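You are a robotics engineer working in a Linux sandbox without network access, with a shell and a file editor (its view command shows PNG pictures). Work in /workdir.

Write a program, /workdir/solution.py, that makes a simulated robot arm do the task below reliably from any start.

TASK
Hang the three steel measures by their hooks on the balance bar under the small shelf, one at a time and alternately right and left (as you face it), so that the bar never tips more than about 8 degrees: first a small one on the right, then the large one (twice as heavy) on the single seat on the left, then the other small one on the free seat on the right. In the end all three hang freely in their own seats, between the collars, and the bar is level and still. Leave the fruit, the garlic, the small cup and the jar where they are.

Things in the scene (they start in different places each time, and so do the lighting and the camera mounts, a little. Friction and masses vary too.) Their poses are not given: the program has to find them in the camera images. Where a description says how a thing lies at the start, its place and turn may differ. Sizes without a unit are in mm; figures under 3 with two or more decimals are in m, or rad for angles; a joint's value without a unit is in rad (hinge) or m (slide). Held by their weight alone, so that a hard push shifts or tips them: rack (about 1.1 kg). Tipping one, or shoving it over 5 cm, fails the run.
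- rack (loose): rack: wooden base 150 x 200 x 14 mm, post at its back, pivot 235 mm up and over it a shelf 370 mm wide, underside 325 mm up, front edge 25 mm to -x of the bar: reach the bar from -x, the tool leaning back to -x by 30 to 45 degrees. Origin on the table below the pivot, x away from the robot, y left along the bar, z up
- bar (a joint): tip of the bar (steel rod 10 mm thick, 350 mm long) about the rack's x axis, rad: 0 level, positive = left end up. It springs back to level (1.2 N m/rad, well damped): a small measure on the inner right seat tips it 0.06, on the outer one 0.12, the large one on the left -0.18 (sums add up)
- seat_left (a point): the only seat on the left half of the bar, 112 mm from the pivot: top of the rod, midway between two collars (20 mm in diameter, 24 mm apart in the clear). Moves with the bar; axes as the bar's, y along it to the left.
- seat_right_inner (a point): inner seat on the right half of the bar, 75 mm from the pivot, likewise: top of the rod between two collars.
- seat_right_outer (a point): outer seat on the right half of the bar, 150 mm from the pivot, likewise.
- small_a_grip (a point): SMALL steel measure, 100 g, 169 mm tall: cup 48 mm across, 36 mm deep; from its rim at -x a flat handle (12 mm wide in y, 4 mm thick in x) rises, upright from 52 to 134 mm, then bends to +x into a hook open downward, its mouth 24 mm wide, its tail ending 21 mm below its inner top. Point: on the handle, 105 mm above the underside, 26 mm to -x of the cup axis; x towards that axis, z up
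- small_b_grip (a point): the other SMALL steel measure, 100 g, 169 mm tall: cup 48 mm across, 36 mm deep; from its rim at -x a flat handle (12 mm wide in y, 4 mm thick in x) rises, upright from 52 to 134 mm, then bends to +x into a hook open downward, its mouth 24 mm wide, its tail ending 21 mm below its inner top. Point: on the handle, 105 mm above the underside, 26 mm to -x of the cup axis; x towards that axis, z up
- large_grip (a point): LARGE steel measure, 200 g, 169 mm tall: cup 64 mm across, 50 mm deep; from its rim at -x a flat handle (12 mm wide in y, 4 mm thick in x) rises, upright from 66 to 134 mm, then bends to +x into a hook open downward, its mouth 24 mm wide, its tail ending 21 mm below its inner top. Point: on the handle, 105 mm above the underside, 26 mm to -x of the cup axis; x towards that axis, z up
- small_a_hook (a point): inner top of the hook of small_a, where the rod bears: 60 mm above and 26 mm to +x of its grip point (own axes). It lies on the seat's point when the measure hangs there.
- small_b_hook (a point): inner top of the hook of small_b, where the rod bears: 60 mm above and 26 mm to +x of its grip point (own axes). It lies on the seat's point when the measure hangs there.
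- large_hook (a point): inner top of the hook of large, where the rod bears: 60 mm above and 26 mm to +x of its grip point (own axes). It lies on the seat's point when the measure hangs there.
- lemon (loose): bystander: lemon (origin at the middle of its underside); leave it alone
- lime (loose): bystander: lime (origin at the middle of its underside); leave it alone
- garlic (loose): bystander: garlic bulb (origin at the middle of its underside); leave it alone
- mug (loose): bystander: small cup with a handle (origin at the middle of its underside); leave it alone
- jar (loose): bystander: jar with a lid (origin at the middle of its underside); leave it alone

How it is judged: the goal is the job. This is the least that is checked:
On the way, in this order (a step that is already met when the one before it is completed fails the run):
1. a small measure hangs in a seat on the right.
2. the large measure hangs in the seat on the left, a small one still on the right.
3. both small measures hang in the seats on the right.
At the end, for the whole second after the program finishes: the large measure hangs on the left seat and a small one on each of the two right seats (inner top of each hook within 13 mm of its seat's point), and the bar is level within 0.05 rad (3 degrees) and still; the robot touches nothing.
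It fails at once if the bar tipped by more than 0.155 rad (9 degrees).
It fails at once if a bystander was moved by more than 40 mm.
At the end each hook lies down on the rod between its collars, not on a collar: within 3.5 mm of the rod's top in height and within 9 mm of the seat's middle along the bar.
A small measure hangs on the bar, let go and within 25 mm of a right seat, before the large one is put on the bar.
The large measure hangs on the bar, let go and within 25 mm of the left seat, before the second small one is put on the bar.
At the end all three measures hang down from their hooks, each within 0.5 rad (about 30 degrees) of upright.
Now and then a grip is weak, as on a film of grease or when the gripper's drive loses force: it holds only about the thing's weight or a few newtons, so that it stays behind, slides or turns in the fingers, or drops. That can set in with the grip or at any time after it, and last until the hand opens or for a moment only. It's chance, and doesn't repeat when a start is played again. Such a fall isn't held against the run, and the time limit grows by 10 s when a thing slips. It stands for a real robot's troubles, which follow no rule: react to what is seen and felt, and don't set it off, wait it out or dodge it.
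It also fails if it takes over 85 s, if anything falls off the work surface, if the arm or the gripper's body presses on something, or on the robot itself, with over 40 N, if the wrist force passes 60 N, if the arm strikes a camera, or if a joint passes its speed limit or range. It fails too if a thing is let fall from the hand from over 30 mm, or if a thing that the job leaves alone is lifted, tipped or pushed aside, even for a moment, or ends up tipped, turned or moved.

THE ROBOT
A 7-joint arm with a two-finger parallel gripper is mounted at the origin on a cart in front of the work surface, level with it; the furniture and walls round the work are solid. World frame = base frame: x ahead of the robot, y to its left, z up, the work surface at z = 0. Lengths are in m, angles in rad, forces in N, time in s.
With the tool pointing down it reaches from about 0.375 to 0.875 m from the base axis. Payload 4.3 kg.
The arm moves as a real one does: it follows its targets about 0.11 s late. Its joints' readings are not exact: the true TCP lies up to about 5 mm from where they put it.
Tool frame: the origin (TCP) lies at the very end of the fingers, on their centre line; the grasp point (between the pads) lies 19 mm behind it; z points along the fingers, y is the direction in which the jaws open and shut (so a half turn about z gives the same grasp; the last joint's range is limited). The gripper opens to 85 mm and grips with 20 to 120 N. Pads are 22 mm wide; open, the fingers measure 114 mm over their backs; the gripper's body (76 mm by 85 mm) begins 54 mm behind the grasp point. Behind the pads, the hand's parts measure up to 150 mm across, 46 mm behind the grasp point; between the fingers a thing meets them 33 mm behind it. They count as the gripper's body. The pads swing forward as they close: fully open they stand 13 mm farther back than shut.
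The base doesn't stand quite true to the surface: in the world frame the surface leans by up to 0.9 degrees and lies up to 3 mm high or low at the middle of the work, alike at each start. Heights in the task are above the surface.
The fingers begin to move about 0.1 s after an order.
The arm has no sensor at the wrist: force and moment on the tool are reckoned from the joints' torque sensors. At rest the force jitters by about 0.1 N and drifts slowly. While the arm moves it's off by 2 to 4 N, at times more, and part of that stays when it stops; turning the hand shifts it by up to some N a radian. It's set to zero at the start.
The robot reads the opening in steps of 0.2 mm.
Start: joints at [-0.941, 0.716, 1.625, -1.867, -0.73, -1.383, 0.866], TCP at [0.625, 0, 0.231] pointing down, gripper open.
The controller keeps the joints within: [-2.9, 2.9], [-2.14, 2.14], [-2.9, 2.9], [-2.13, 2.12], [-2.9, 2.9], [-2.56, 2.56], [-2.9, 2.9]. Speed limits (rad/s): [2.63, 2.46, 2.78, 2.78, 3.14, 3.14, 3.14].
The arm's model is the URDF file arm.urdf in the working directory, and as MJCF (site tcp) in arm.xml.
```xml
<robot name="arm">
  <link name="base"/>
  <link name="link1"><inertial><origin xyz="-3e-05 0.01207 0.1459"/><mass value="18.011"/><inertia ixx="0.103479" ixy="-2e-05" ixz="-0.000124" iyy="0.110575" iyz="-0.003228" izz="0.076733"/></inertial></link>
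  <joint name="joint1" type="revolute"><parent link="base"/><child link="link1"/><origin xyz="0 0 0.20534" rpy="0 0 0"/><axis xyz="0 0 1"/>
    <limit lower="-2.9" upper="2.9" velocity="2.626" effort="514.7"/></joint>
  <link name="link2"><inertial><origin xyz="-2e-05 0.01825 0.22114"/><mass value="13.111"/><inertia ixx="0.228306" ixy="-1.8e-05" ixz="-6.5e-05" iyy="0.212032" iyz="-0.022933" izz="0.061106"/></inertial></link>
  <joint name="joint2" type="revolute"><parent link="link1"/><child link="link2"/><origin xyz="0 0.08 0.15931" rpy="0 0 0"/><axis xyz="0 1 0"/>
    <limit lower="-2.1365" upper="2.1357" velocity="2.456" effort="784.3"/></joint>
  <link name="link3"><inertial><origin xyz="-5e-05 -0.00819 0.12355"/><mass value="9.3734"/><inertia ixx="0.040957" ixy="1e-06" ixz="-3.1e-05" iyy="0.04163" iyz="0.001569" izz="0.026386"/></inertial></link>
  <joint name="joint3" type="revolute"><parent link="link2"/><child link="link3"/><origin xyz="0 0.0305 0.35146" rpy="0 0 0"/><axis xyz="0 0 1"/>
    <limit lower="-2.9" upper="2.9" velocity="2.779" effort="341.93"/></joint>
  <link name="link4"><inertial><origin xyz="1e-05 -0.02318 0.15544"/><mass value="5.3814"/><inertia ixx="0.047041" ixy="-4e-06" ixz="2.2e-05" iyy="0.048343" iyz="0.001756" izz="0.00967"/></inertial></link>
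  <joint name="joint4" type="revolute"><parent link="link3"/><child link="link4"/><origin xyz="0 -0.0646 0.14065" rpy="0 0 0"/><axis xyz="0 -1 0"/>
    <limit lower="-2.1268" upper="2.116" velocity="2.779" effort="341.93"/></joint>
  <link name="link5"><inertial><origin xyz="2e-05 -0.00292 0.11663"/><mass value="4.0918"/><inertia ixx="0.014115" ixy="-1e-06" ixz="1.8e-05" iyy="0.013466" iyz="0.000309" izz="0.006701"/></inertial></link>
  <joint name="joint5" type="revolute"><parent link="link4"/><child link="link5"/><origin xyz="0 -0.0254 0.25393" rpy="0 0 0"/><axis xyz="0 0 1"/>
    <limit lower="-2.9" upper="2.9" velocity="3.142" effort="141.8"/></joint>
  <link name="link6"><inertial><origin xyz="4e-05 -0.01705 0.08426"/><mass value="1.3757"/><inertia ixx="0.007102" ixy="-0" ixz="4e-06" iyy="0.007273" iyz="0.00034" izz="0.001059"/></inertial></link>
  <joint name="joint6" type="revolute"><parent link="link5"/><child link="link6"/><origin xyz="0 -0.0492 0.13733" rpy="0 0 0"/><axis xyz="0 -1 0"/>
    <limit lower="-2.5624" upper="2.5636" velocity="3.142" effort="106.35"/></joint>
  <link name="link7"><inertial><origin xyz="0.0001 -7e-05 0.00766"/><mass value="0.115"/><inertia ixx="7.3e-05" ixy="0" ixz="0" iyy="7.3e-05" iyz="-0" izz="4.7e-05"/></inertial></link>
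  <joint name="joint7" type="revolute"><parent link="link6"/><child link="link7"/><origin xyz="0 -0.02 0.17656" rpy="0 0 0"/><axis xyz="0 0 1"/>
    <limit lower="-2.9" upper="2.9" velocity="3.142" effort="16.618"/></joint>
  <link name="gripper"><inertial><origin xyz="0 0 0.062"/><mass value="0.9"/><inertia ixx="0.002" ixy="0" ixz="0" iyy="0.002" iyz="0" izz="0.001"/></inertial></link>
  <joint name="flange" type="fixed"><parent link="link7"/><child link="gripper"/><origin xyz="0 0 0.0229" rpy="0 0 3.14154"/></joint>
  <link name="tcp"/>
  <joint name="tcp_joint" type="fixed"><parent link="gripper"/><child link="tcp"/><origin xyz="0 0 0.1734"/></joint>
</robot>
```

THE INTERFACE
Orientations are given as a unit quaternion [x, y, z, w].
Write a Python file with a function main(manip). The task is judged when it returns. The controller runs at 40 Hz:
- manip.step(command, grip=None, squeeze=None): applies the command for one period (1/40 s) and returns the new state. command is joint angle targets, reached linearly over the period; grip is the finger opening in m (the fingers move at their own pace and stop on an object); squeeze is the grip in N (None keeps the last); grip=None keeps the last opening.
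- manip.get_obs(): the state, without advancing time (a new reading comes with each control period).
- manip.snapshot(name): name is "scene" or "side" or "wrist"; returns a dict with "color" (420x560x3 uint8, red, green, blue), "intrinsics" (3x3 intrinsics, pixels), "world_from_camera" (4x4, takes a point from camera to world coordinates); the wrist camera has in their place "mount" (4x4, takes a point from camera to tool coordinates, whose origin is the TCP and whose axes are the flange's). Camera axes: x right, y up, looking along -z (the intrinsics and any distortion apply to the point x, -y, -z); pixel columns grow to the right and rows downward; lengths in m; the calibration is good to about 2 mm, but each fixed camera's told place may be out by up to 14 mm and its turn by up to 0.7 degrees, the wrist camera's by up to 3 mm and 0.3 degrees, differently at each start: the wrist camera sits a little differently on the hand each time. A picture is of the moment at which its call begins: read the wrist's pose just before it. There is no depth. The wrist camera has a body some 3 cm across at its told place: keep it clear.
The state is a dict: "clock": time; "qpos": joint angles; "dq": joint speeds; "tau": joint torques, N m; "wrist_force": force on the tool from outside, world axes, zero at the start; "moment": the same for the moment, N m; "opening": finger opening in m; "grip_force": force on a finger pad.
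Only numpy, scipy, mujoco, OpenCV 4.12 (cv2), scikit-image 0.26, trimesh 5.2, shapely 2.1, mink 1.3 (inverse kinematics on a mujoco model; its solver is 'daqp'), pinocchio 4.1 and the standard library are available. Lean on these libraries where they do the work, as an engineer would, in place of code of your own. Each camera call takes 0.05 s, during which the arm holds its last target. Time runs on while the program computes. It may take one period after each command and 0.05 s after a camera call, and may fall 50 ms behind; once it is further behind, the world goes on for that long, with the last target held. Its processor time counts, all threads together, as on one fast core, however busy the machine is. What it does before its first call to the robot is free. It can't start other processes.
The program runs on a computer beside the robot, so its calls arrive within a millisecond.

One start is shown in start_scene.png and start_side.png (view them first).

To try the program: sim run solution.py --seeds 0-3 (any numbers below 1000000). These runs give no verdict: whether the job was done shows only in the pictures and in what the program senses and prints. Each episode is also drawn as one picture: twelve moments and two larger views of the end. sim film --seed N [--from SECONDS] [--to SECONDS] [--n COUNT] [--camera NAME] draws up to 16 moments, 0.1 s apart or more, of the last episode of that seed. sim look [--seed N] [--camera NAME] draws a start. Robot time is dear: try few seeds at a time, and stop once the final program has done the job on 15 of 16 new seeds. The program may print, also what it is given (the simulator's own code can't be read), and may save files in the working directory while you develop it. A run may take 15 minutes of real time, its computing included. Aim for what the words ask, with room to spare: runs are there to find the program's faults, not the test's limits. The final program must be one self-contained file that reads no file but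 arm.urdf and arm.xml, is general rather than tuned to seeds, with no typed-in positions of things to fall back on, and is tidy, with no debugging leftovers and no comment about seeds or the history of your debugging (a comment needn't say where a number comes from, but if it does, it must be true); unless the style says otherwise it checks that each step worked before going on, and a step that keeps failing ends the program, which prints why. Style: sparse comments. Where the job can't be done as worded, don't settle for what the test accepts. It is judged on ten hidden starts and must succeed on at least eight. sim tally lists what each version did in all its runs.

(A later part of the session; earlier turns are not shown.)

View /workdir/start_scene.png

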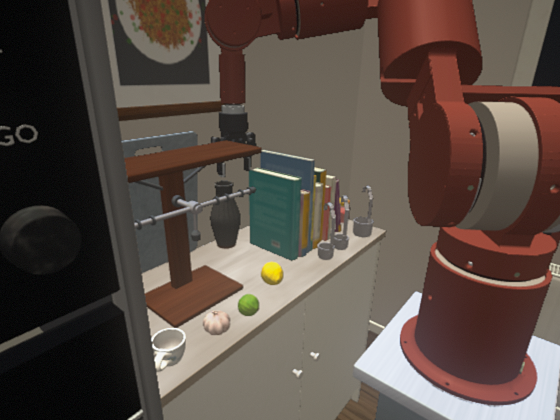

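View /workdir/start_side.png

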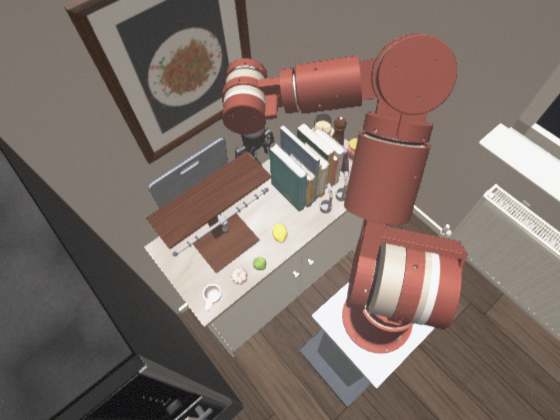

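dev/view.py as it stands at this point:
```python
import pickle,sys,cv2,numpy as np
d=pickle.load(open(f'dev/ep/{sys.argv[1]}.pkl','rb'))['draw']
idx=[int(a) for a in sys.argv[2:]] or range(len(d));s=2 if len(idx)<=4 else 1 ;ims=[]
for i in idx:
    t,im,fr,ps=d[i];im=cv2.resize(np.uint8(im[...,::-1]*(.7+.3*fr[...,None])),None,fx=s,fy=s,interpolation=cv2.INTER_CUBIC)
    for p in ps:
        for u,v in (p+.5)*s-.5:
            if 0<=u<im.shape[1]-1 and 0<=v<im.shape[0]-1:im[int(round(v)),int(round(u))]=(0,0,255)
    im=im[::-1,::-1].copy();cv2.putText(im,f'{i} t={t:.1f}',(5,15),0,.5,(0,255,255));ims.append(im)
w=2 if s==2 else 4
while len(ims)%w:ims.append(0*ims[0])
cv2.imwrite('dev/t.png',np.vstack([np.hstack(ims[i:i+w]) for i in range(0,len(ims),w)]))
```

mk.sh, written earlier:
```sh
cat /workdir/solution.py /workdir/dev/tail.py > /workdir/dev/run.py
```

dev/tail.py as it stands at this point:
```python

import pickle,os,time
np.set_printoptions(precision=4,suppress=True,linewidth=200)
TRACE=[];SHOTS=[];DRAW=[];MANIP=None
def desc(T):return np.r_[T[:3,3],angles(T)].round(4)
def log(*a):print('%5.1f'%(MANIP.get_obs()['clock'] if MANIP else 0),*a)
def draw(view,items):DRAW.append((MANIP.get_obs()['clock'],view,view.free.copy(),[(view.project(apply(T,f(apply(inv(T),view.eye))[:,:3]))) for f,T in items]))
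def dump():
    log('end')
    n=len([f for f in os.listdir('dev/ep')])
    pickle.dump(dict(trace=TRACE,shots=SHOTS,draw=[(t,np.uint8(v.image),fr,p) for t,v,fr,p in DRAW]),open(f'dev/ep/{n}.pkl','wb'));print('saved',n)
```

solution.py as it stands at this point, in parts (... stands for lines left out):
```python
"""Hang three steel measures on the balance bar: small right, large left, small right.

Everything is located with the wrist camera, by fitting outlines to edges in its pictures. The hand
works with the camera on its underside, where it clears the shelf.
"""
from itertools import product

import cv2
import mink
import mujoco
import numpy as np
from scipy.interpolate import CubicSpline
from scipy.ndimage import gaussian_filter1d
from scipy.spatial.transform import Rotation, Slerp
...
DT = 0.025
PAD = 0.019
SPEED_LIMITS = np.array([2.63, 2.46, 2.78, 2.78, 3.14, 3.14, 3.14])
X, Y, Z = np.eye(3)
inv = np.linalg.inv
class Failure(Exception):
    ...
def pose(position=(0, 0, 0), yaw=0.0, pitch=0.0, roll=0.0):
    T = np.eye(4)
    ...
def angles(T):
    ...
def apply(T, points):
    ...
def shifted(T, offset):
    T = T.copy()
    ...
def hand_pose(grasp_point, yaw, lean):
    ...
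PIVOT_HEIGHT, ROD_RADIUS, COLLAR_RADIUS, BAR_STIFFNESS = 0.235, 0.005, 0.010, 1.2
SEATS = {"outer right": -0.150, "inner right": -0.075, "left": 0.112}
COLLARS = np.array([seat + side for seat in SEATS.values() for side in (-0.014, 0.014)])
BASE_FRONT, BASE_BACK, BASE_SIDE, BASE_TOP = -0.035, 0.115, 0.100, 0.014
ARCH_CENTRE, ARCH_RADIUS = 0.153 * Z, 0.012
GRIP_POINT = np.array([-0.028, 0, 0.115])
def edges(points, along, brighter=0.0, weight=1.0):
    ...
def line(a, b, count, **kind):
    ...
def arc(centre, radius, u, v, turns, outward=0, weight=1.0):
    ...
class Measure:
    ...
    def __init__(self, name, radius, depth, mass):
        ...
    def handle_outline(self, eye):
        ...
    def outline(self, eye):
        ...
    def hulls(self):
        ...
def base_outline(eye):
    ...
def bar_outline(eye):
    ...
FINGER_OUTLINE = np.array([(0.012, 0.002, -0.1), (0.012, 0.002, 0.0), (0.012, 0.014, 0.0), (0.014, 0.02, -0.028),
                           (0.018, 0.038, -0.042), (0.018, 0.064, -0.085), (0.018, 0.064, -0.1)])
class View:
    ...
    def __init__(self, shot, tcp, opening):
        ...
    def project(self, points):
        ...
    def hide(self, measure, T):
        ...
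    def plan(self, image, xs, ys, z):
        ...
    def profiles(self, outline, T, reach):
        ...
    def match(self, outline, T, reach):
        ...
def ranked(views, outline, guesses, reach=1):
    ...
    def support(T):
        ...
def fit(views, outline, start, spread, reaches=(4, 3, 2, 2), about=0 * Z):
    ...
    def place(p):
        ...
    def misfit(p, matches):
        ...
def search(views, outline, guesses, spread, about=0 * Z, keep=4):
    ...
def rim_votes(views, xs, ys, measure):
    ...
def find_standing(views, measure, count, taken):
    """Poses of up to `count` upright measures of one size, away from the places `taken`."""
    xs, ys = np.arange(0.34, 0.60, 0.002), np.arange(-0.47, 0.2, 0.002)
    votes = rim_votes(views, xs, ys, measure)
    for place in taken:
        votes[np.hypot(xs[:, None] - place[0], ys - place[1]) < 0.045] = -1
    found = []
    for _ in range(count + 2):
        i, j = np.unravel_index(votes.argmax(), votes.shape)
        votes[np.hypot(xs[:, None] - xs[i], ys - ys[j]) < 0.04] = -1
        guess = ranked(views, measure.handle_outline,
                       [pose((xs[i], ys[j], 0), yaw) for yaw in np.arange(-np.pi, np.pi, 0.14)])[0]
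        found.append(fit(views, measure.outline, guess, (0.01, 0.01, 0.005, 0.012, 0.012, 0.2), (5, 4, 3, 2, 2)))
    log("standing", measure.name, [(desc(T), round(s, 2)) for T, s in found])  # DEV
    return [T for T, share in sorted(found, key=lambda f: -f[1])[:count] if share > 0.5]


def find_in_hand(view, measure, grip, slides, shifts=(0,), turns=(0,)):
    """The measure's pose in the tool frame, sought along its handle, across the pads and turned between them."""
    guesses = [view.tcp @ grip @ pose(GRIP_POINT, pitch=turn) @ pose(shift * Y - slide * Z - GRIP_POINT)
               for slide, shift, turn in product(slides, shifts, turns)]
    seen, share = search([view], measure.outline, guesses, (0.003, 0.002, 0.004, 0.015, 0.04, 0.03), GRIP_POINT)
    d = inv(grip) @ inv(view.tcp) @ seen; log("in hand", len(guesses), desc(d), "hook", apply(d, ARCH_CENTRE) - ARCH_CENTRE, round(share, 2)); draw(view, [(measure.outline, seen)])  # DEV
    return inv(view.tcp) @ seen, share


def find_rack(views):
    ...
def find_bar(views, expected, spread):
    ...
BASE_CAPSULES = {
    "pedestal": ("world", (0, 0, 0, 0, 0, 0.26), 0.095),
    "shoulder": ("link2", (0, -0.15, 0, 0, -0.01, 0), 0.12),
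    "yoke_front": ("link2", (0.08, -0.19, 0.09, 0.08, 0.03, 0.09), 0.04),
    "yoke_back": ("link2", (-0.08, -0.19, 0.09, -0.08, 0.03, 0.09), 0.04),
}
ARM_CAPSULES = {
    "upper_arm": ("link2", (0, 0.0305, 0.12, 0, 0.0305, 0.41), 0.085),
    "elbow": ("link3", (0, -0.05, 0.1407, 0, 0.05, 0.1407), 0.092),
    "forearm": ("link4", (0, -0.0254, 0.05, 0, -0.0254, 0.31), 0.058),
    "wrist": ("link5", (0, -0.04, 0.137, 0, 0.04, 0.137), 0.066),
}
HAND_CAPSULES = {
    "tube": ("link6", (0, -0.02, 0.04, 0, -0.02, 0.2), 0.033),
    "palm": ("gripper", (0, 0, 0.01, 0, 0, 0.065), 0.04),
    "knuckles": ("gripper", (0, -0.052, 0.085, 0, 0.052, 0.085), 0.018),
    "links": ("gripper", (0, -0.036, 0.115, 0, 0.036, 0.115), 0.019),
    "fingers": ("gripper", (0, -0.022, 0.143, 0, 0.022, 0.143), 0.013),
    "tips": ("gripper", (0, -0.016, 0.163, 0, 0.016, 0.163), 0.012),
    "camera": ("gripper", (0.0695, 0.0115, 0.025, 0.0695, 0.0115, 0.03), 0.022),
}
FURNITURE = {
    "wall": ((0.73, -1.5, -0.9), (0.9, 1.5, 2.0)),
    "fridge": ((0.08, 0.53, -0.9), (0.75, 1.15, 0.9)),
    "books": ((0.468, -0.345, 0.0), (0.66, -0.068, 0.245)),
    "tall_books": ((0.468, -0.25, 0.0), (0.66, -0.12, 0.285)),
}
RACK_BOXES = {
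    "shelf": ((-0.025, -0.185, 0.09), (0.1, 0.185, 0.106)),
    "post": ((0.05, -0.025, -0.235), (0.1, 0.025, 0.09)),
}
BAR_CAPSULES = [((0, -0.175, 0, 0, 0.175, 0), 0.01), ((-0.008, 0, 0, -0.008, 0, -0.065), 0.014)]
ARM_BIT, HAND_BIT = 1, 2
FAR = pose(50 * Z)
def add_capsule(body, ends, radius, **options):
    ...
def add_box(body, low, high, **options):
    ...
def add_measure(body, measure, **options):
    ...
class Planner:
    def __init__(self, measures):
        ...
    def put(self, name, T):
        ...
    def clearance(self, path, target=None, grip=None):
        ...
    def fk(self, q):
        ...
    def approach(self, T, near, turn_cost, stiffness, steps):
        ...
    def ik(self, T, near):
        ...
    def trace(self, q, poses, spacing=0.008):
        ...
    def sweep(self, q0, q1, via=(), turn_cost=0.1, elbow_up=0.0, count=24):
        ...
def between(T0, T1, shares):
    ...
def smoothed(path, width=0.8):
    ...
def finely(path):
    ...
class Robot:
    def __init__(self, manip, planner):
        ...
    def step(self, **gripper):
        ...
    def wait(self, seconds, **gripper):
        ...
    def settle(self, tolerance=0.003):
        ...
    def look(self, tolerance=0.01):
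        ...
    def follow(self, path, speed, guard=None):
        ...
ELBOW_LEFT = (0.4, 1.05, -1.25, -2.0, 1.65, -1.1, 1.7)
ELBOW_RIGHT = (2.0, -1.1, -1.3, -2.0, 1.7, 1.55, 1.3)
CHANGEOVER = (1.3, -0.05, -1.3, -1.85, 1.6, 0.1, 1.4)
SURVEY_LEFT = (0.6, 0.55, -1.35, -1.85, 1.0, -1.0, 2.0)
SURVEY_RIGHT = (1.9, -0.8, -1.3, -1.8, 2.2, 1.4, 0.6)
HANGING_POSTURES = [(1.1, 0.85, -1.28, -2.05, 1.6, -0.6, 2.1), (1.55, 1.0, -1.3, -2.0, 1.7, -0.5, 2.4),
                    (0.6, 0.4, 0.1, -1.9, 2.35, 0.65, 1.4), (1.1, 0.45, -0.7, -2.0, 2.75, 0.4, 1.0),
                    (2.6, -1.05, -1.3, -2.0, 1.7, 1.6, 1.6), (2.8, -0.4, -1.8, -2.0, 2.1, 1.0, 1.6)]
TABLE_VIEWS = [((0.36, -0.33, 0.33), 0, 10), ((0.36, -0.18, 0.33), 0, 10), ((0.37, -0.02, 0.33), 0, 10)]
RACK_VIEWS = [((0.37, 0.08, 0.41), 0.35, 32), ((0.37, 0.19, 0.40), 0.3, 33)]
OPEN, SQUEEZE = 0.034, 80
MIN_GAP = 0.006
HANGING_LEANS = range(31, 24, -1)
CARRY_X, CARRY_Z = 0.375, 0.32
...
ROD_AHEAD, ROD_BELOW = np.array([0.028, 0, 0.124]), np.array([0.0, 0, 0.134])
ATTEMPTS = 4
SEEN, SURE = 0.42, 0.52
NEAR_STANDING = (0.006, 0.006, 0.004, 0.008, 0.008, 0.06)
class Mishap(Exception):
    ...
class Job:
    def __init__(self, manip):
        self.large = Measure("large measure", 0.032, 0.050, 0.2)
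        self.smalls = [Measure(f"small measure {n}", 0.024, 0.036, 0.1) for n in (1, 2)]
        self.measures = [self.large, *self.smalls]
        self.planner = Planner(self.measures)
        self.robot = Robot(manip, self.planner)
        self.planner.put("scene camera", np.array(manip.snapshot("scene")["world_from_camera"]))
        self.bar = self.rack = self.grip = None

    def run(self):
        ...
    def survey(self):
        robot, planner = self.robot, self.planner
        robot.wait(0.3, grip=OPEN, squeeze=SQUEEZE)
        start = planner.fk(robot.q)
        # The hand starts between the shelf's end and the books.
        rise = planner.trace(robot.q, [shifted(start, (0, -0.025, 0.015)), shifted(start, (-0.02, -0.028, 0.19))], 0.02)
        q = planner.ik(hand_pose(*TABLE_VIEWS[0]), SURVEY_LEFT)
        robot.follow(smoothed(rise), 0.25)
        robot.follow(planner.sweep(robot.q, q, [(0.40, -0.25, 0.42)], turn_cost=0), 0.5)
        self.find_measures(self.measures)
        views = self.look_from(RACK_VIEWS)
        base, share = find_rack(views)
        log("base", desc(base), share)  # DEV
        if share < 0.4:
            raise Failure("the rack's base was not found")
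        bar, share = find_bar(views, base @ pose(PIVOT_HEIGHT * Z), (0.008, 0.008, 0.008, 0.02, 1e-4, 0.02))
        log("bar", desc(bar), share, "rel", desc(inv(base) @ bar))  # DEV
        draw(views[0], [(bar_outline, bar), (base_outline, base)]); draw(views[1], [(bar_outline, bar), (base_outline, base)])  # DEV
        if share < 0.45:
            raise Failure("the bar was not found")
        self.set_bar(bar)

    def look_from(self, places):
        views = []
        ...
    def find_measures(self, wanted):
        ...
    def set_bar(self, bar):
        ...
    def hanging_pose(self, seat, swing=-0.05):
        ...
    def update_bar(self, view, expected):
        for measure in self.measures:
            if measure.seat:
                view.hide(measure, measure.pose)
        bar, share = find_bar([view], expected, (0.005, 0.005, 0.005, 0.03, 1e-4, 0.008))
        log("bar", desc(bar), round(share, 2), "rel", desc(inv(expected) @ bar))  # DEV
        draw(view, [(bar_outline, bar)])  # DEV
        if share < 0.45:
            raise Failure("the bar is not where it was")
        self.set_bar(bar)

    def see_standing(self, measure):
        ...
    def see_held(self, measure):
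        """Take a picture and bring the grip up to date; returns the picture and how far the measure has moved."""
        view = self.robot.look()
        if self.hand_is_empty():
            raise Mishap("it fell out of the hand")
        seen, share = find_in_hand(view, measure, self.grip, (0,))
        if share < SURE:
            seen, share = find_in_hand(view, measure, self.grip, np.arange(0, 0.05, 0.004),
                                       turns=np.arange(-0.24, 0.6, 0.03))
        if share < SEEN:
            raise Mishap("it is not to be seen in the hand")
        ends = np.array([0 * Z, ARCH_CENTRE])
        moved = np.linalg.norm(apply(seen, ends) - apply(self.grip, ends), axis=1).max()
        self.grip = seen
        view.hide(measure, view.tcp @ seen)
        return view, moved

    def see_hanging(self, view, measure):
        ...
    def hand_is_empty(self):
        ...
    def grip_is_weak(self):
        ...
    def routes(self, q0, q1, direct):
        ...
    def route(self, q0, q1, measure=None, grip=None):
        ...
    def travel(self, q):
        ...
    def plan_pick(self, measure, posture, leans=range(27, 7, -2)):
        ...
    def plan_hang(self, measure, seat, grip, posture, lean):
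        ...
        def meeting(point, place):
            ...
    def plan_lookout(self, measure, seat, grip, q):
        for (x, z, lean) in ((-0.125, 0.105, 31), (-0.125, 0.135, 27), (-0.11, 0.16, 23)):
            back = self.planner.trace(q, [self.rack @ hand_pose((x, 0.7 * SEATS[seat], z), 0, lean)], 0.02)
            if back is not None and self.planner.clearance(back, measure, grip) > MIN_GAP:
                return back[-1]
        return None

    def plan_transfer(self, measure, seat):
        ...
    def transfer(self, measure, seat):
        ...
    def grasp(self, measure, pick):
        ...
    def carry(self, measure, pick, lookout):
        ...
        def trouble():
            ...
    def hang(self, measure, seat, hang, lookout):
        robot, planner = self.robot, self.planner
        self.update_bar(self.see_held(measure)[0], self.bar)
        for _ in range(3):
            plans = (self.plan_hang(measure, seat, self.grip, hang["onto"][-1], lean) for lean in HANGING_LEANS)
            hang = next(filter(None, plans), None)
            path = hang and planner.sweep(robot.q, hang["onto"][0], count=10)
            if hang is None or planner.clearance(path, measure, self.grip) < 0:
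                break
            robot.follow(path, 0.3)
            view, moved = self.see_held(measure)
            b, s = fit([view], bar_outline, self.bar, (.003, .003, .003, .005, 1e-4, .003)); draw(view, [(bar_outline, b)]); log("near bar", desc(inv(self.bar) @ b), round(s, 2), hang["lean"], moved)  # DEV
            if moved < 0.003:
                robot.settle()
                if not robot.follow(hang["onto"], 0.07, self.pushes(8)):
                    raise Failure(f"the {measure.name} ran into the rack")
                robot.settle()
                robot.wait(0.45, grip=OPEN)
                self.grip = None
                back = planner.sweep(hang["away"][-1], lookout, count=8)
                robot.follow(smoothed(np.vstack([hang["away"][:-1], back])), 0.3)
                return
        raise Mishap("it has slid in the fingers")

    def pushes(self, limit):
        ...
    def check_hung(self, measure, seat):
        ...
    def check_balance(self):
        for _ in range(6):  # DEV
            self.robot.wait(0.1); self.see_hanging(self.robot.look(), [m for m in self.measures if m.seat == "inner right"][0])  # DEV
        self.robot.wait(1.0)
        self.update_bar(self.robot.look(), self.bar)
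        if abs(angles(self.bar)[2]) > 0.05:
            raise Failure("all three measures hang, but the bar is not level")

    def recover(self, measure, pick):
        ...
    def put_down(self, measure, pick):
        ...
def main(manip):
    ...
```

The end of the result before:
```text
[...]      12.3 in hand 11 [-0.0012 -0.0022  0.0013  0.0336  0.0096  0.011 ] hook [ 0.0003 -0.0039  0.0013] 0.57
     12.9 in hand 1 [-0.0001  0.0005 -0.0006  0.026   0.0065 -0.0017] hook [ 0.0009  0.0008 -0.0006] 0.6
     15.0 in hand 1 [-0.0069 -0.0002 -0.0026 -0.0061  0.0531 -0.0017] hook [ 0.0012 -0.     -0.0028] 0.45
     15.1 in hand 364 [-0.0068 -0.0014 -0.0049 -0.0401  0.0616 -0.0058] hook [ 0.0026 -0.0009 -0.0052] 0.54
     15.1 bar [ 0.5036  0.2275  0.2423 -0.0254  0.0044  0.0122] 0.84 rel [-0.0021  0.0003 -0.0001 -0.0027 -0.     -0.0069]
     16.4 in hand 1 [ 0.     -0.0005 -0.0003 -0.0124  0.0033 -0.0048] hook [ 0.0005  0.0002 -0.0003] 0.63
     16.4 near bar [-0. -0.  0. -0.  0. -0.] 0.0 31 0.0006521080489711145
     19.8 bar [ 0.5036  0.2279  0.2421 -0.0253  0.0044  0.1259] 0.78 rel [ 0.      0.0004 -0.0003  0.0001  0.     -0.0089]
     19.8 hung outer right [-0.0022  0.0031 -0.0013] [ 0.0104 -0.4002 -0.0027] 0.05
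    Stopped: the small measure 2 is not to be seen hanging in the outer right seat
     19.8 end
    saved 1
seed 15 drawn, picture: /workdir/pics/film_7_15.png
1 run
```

```bash
cd /workdir; python dev/view.py 1; cat > dev/tr.py <<'E'
import pickle,numpy as np,sys
np.set_printoptions(precision=4,suppress=True,linewidth=200)
tr=pickle.load(open(f'dev/ep/{sys.argv[1]}.pkl','rb'))['trace']
for q,s in tr[::int(sys.argv[4])]:
    if float(sys.argv[2])<s['clock']<float(sys.argv[3]):print(round(s['clock'],3),round(s['opening'],4),round(s['grip_force'],1),s['wrist_force'].round(1),np.abs(s['qpos']-q).max().round(4))
E
python dev/tr.py 1 12 19.5 4
```

View /workdir/dev/t.png

```text
12.025 0.0282 0.0 [-2.5 -2.   2. ] 0.0008
12.125 0.0132 0.1 [-2.6 -1.9  2.2] 0.0008
12.225 0.0102 78.0 [-3.2 -2.4  4.7] 0.0008
12.375 0.0102 78.0 [-3.2 -2.   4.4] 0.0011
12.475 0.0102 77.9 [-2.5 -2.   2.2] 0.0075
12.575 0.0102 77.9 [-2.3 -2.2  1.1] 0.0184
12.675 0.0102 77.9 [-2.1 -3.  -0.9] 0.0141
12.775 0.0102 77.9 [-1.7 -2.  -1.5] 0.0061
12.875 0.0102 77.9 [-2.  -2.8 -1.3] 0.0031
13.025 0.0102 77.9 [-2.3 -2.5 -0.8] 0.0039
13.125 0.0102 77.9 [-2.  -3.1 -0.6] 0.0183
13.225 0.0102 77.9 [-1.2 -2.7 -1.9] 0.0433
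13.325 0.0102 77.9 [-2.9 -3.4 -3.2] 0.0681
13.425 0.0102 77.9 [-2.  -0.7 -1.8] 0.0733
13.525 0.0102 77.9 [-2.7 -1.  -1.8] 0.0718
13.625 0.0102 77.9 [-3.5 -1.5  0.5] 0.0713
13.725 0.0102 78.0 [-1.7 -3.7 -1.5] 0.1153
13.825 0.0106 61.0 [-3.4 -5.7  1.2] 0.1504
13.925 0.012 5.9 [-2.8 -3.7  2.4] 0.1469
14.025 0.0104 77.9 [-2.2 -3.2 -0.2] 0.1389
14.125 0.0104 78.0 [-2.4 -2.6 -1.3] 0.1337
14.225 0.0104 78.0 [-3.5 -3.2  0.4] 0.1286
14.325 0.0104 77.9 [-2.5 -3.6 -0.7] 0.1215
14.425 0.0104 77.9 [-1.2 -2.4  0.9] 0.1076
14.525 0.0104 77.9 [-3.3 -2.3 -0.7] 0.0789
14.625 0.0104 77.9 [-2.9 -2.7 -1.1] 0.0387
14.725 0.0104 77.9 [-3.1 -3.6  0.2] 0.0214
14.825 0.0104 77.9 [-1.2 -2.8  1.1] 0.0092
14.925 0.0104 77.9 [-3.1 -3.7  0.9] 0.0036
15.292 0.0104 77.9 [-2.7 -2.5 -0.3] 0.0028
15.392 0.0104 77.9 [-2.6 -1.9  0.6] 0.0194
15.492 0.0104 77.9 [-3.6 -1.7  2.9] 0.0467
15.592 0.0104 77.9 [-2.9 -2.5  2.3] 0.073
15.692 0.0104 77.9 [-2.4 -1.6  0.9] 0.0904
15.792 0.0104 77.9 [-2.4 -3.1  1.6] 0.0906
15.892 0.0104 77.9 [-2.4 -1.3  0.2] 0.0693
15.992 0.0104 77.9 [-3.6 -2.9  2.2] 0.0409
16.092 0.0104 77.9 [-1.9 -1.   1. ] 0.0168
16.192 0.0104 77.9 [-2.5 -2.1  0.6] 0.0061
16.292 0.0104 77.9 [-2.3 -1.5 -0.1] 0.0041
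16.392 0.0104 77.9 [-2.8 -1.7 -0.3] 0.0014
16.542 0.0104 77.9 [-3.2 -2.4 -0.5] 0.0017
16.642 0.0104 77.9 [-3.1 -2.7 -0.4] 0.0041
16.742 0.0104 77.9 [-3.2 -2.6 -0.2] 0.0107
16.842 0.0104 77.9 [-3.  -2.8  0.5] 0.0179
16.942 0.0104 77.9 [-3.7 -3.8  0.1] 0.0208
17.042 0.0104 77.9 [-2.8 -2.3  0.6] 0.0199
17.142 0.0104 77.9 [-3.  -2.2 -0.1] 0.018
17.242 0.0104 77.9 [-1.9 -1.7 -0.1] 0.0192
17.342 0.0104 77.9 [-3.4 -3.1  0.2] 0.0243
17.442 0.0104 77.9 [-2.9 -3.3  1.1] 0.0265
17.542 0.0104 77.9 [-1.6 -2.4  1.3] 0.0268
17.642 0.0104 77.9 [-2.1 -1.6  1.4] 0.0233
17.742 0.0104 77.9 [-0.9 -2.5  1.6] 0.0163
17.842 0.0104 77.9 [-1.9 -1.5  1.8] 0.0085
17.942 0.0104 77.9 [-1.8 -1.7  2.2] 0.0026
18.042 0.0104 77.9 [-1.7 -1.4  2.4] 0.0004
18.142 0.0162 0.0 [-2.3 -1.5  3. ] 0.0004
18.242 0.0312 0.0 [-2.1 -1.5  2.9] 0.0004
18.342 0.034 0.0 [-1.9 -1.4  2.9] 0.0004
18.442 0.034 0.0 [-2.  -1.5  2.8] 0.0004
18.542 0.034 0.0 [-1.9 -1.4  2.8] 0.0026
18.642 0.034 0.0 [-2.  -1.9  2.4] 0.0185
18.742 0.034 0.0 [-1.5 -1.6  0.9] 0.0428
18.842 0.034 0.0 [ 0.4 -1.6 -0.1] 0.0661
18.942 0.034 0.0 [-2.  -2.9 -0.9] 0.0905
19.042 0.034 0.0 [-1.  -3.1 -0.6] 0.1056
19.142 0.034 0.0 [-1.7 -3.9  0.4] 0.0994
19.242 0.034 0.0 [-2.6 -3.6 -0.2] 0.082
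19.342 0.034 0.0 [-1.9 -1.7  2. ] 0.0626
19.442 0.034 0.0 [-2.7 -2.2  1.7] 0.0403
```

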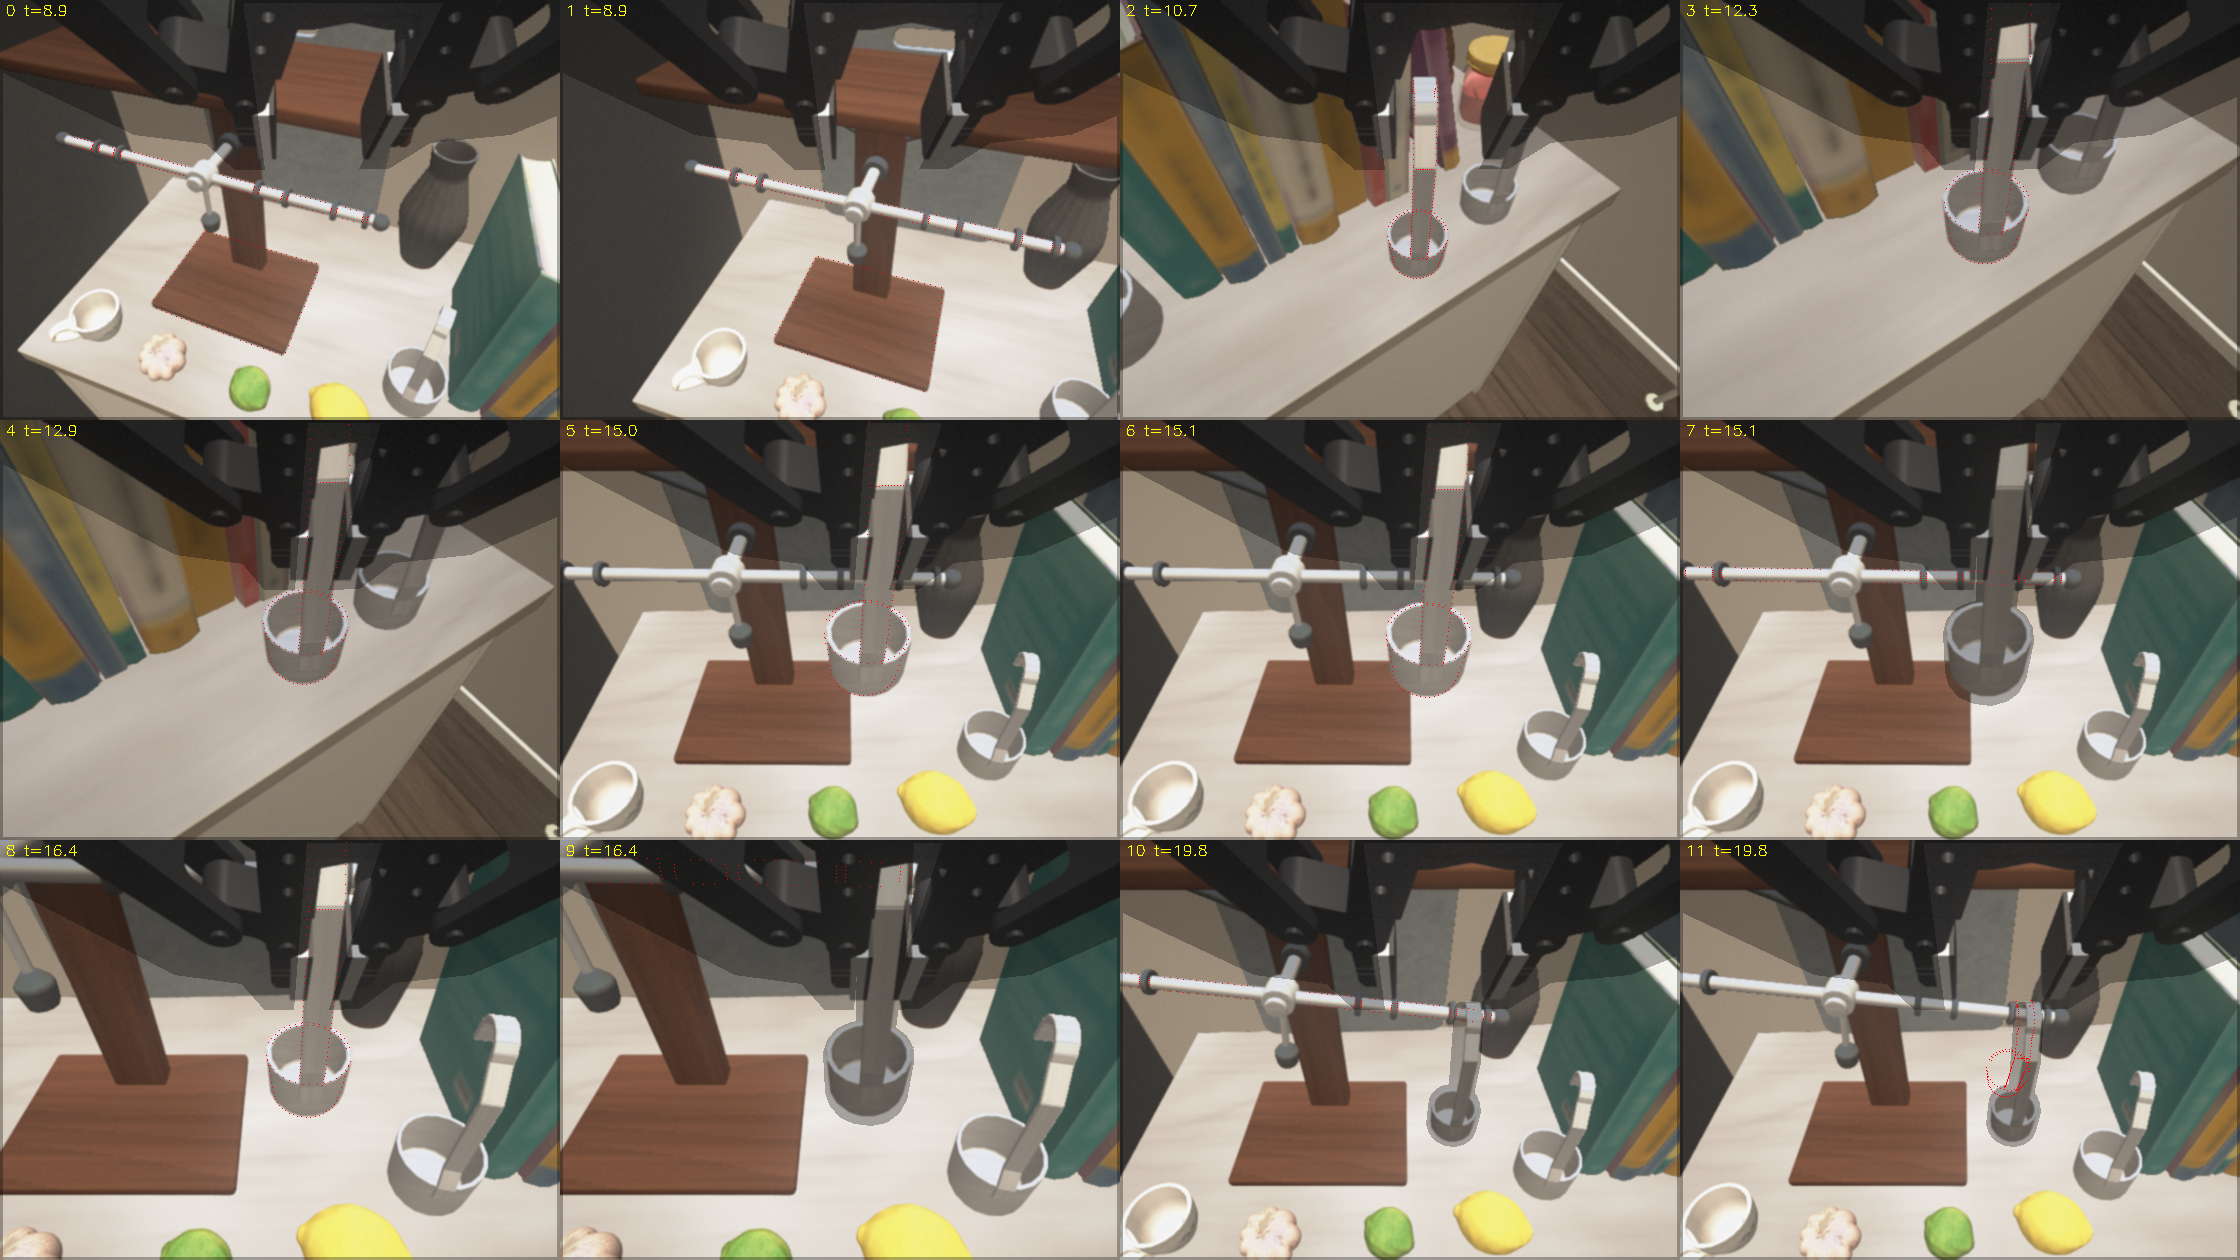

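```bash
cd /workdir; python - <<'E'
s=open('solution.py').read()
def rep(a,b,n=1):
    global s
    assert s.count(a)>=1,a
    s=s.replace(a,b)
def block(a,b,new):
    global s
    i=s.index(a);j=s.index(b,i);s=s[:i]+new+s[j:]
block("    def hide(","    def plan(",'''    def without(self, measure, T):
        """The same view with a measure blanked out."""
        view = copy(self)
        view.free = self.free.copy()
        for hull in measure.hulls():
            polygon = cv2.convexHull(np.int32(self.project(apply(T, hull))))
            cv2.fillConvexPoly(view.free, polygon, 0)
            cv2.polylines(view.free, [polygon], True, 0, 5)
        return view

''')
rep("from itertools","from copy import copy\nfrom itertools")
rep("view.hide(measure, measure.pose)","view = view.without(measure, measure.pose)")
rep("        view.hide(measure, view.tcp @ seen)\n        return view, moved","        return view.without(measure, view.tcp @ seen), moved")
rep("(0.003, 0.002, 0.004, 0.015, 0.04, 0.03)","(0.003, 0.002, 0.004, 0.01, 0.04, 0.012)")
rep("((-0.125, 0.105, 31), (-0.125, 0.135, 27), (-0.11, 0.16, 23))","((-0.125, 0.125, 31), (-0.12, 0.15, 27), (-0.11, 0.17, 23))")
block("            b, s = fit([view], bar_outline","            if moved <","")
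rep("view, moved = self.see_held(measure)\n            if moved < 0.003:","if self.see_held(measure)[1] < 0.003:")
rep("""        self.set_bar(bar)

    def look_from""","""        self.set_bar(bar)
        self.level = angles(bar)[2]

    def look_from""")
rep("abs(angles(self.bar)[2]) > 0.05","abs(angles(self.bar)[2] - self.level) > 0.05")
rep("self.bar = self.rack = self.grip = None","self.bar = self.rack = self.level = self.grip = None")
rep('''log("standing", measure.name, [(desc(T), round(s, 2)) for T, s in found])''','''log("standing", measure.name, *[f"{desc(T)[:4]} {s:.2f}" if s > .4 else f"{s:.2f}" for T, s in found])''')
open('solution.py','w').write(s)
s=open('dev/tail.py').read()
s=s.replace("    log('end')\n","""    log('end')
    w=[round(s['clock'],2) for _,s in TRACE if s['opening']<.0125 and s['grip_force']<40];runs=[]
    for t in w:
        if runs and t-runs[-1][1]<.3:runs[-1][1]=t
        else:runs.append([t,t])
    print('low force',[r for r in runs if r[1]>r[0]])
""")
open('dev/tail.py','w').write(s)
E
sh dev/mk.sh; sim run dev/run.py --seeds 15
```

```text
seed 15: stopped at 33.94 s: the force at the wrist passed 60 N (33.94 s, 1.57 s of it while the program computed)
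  peaks (forces smoothed over 0.04 s; joint_speed as a share of its limit): {'wrist_N': 68.02, 'joint_speed': 0.57}
  printed:
      6.7 standing large measure [ 0.4723 -0.0248  0.0062 -0.2183] 0.71 0.16 0.23
      6.8 standing small measure 1 [ 0.409  -0.2465  0.007  -0.5699] 0.72 0.27 [ 0.4192 -0.3292  0.0085 -0.4794] 0.75 0.19
      8.8 base [ 0.5063  0.2282  0.001  -0.0252  0.0046  0.0014] 0.8881578947368421
      8.9 bar [ 0.5056  0.2271  0.2424 -0.0228  0.0046  0.0192] 0.7828947368421053 rel [-0.0018 -0.0008  0.2414  0.0024 -0.      0.0178]
      9.0 plan small measure 2 pick 23 0 [ 0.2156  1.1424 -1.2623 -2.0774  1.7597 -0.9866  1.7507] hang 31 [ 1.0209  0.8975 -1.1578 -2.0551  1.6588 -0.6253  2.0055] look [ 1.5567  0.9793 -1.7762 -1.9709  1.2079 -1.0253  2.6277]
      9.0   route rejected 0.06024482680113541 (-0.002, ['elbow', 'fridge'])
     10.8 pregrasp [ 0.4094 -0.2471  0.005  -0.5684 -0.0048 -0.0033] 0.72 rel [ 0.0007 -0.0002 -0.002   0.0015  0.0002  0.0023]
     12.4 in hand 11 [-0.0013 -0.003   0.0018  0.0077  0.0068  0.008 ] hook [-0.0002 -0.0043  0.0018] 0.46
     13.0 in hand 1 [-0.0006  0.0005  0.0001  0.0065  0.002   0.0037] hook [-0.0003 -0.      0.0001] 0.49
     13.2 in hand 364 [-0.0006  0.0005  0.0001  0.0065  0.002   0.0037] hook [-0.0003 -0.      0.0001] 0.49
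     15.2 in hand 1 [ 0.      0.0001 -0.0002  0.0056  0.0014 -0.0006] hook [ 0.0002  0.0002 -0.0002] 0.47
     15.4 in hand 364 [ 0.      0.0001 -0.0002  0.0056  0.0014 -0.0006] hook [ 0.0002  0.0002 -0.0002] 0.47
     15.4 bar [ 0.5035  0.2276  0.2423 -0.0245  0.0046  0.0145] 0.9 rel [-0.0022  0.0004 -0.0001 -0.0018 -0.     -0.0047]
     16.7 in hand 1 [ 0.0003 -0.0001 -0.0004  0.0062  0.0021 -0.003 ] hook [ 0.0007  0.0004 -0.0004] 0.46
     16.9 in hand 364 [ 0.0003 -0.0001 -0.0004  0.0062  0.0021 -0.003 ] hook [ 0.0007  0.0004 -0.0004] 0.46
     20.3 bar [ 0.5035  0.2278  0.2422 -0.0252  0.0047  0.125 ] 0.77 rel [ 0.      0.0002 -0.0001 -0.0007 -0.     -0.0121]
     20.3 hung outer right [-0.0002 -0.0028 -0.0011] [-0.093  -0.0319  0.0332] 0.79
     20.4 plan large measure pick 25 0.012 [ 2.4417 -1.1411 -1.3263 -2.0966  1.6268  1.598   1.6608] hang 31 [ 0.6201  0.4028  0.1124 -1.9289  2.3059  0.5504  1.4095] look [ 0.6223 -0.0036  0.1707 -1.9801  2.6171  0.8475  1.1073]
     23.3 pregrasp [ 0.4666 -0.0257  0.0013 -0.2447  0.0009 -0.009 ] 0.75 rel [-0.0054 -0.0021 -0.0049 -0.0264  0.0014 -0.0036]
     25.1 in hand 11 [ 0.0001 -0.0028 -0.0004  0.0073  0.0024 -0.0023] hook [ 0.0005 -0.0024 -0.0004] 0.42
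    large measure: the fingers missed the handle; trying again
     25.1 mishap
     25.2 in hand 1 [ 0.0004 -0.0027 -0.0006  0.0079  0.0025 -0.0024] hook [ 0.0008 -0.0023 -0.0006] 0.41
     25.4 in hand 364 [ 0.0004 -0.0027 -0.0006  0.0079  0.0025 -0.0024] hook [ 0.0008 -0.0023 -0.0006] 0.41
     30.3 standing large measure [ 0.467  -0.0256  0.0044 -0.1685] 0.73 0.33 0.16
     30.4 plan large measure pick 23 0 [ 2.4034 -1.1717 -1.3369 -2.0877  1.6343  1.5625  1.567 ] hang 31 [ 0.6312  0.43    0.0979 -1.9277  2.278   0.5295  1.4418] look [ 0.6261 -0.0028  0.1669 -1.9792  2.6169  0.8476  1.1073]
     31.6 pregrasp [ 0.4672 -0.027   0.0003 -0.1978  0.0046 -0.0053] 0.77 rel [ 0.0004 -0.0013 -0.0041 -0.0292 -0.0009 -0.0049]
     33.2 in hand 11 [-0.0014 -0.0027  0.0018  0.0026 -0.0102  0.0105] hook [-0.0029 -0.0043  0.0018] 0.45
     33.2   route rejected 0.19247374281065754 (0.0037, ['held large measure', 'books'])
     33.2   route rejected 0.17061750742061266 (0.0037, ['held large measure', 'books'])
     33.2   route rejected 0.15465491564301237 (0.0037, ['held large measure', 'books'])
     33.2   route rejected 0.1366668299013991 (0.0037, ['held large measure', 'books'])
     33.2   route rejected 0.11920965322547938 (0.0037, ['held large measure', 'books'])
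     33.3   route rejected 0.1069727448519262 (0.0037, ['held large measure', 'books'])
     33.3   route rejected 0.1449728515405726 (0.0037, ['held large measure', 'books'])
     33.3   route rejected 0.12761428400082586 (0.0037, ['held large measure', 'books'])
     33.3   route rejected 0.11562394852184199 (0.0037, ['held large measure', 'books'])
    large measure: the way to the bar is blocked; trying again
     33.3 mishap
     33.4 in hand 1 [-0.0008  0.0005  0.0012  0.0029 -0.0066  0.0026] hook [-0.0018  0.0001  0.0012] 0.52
seed 15 drawn, picture: /workdir/pics/film_8_15.png
1 run
```

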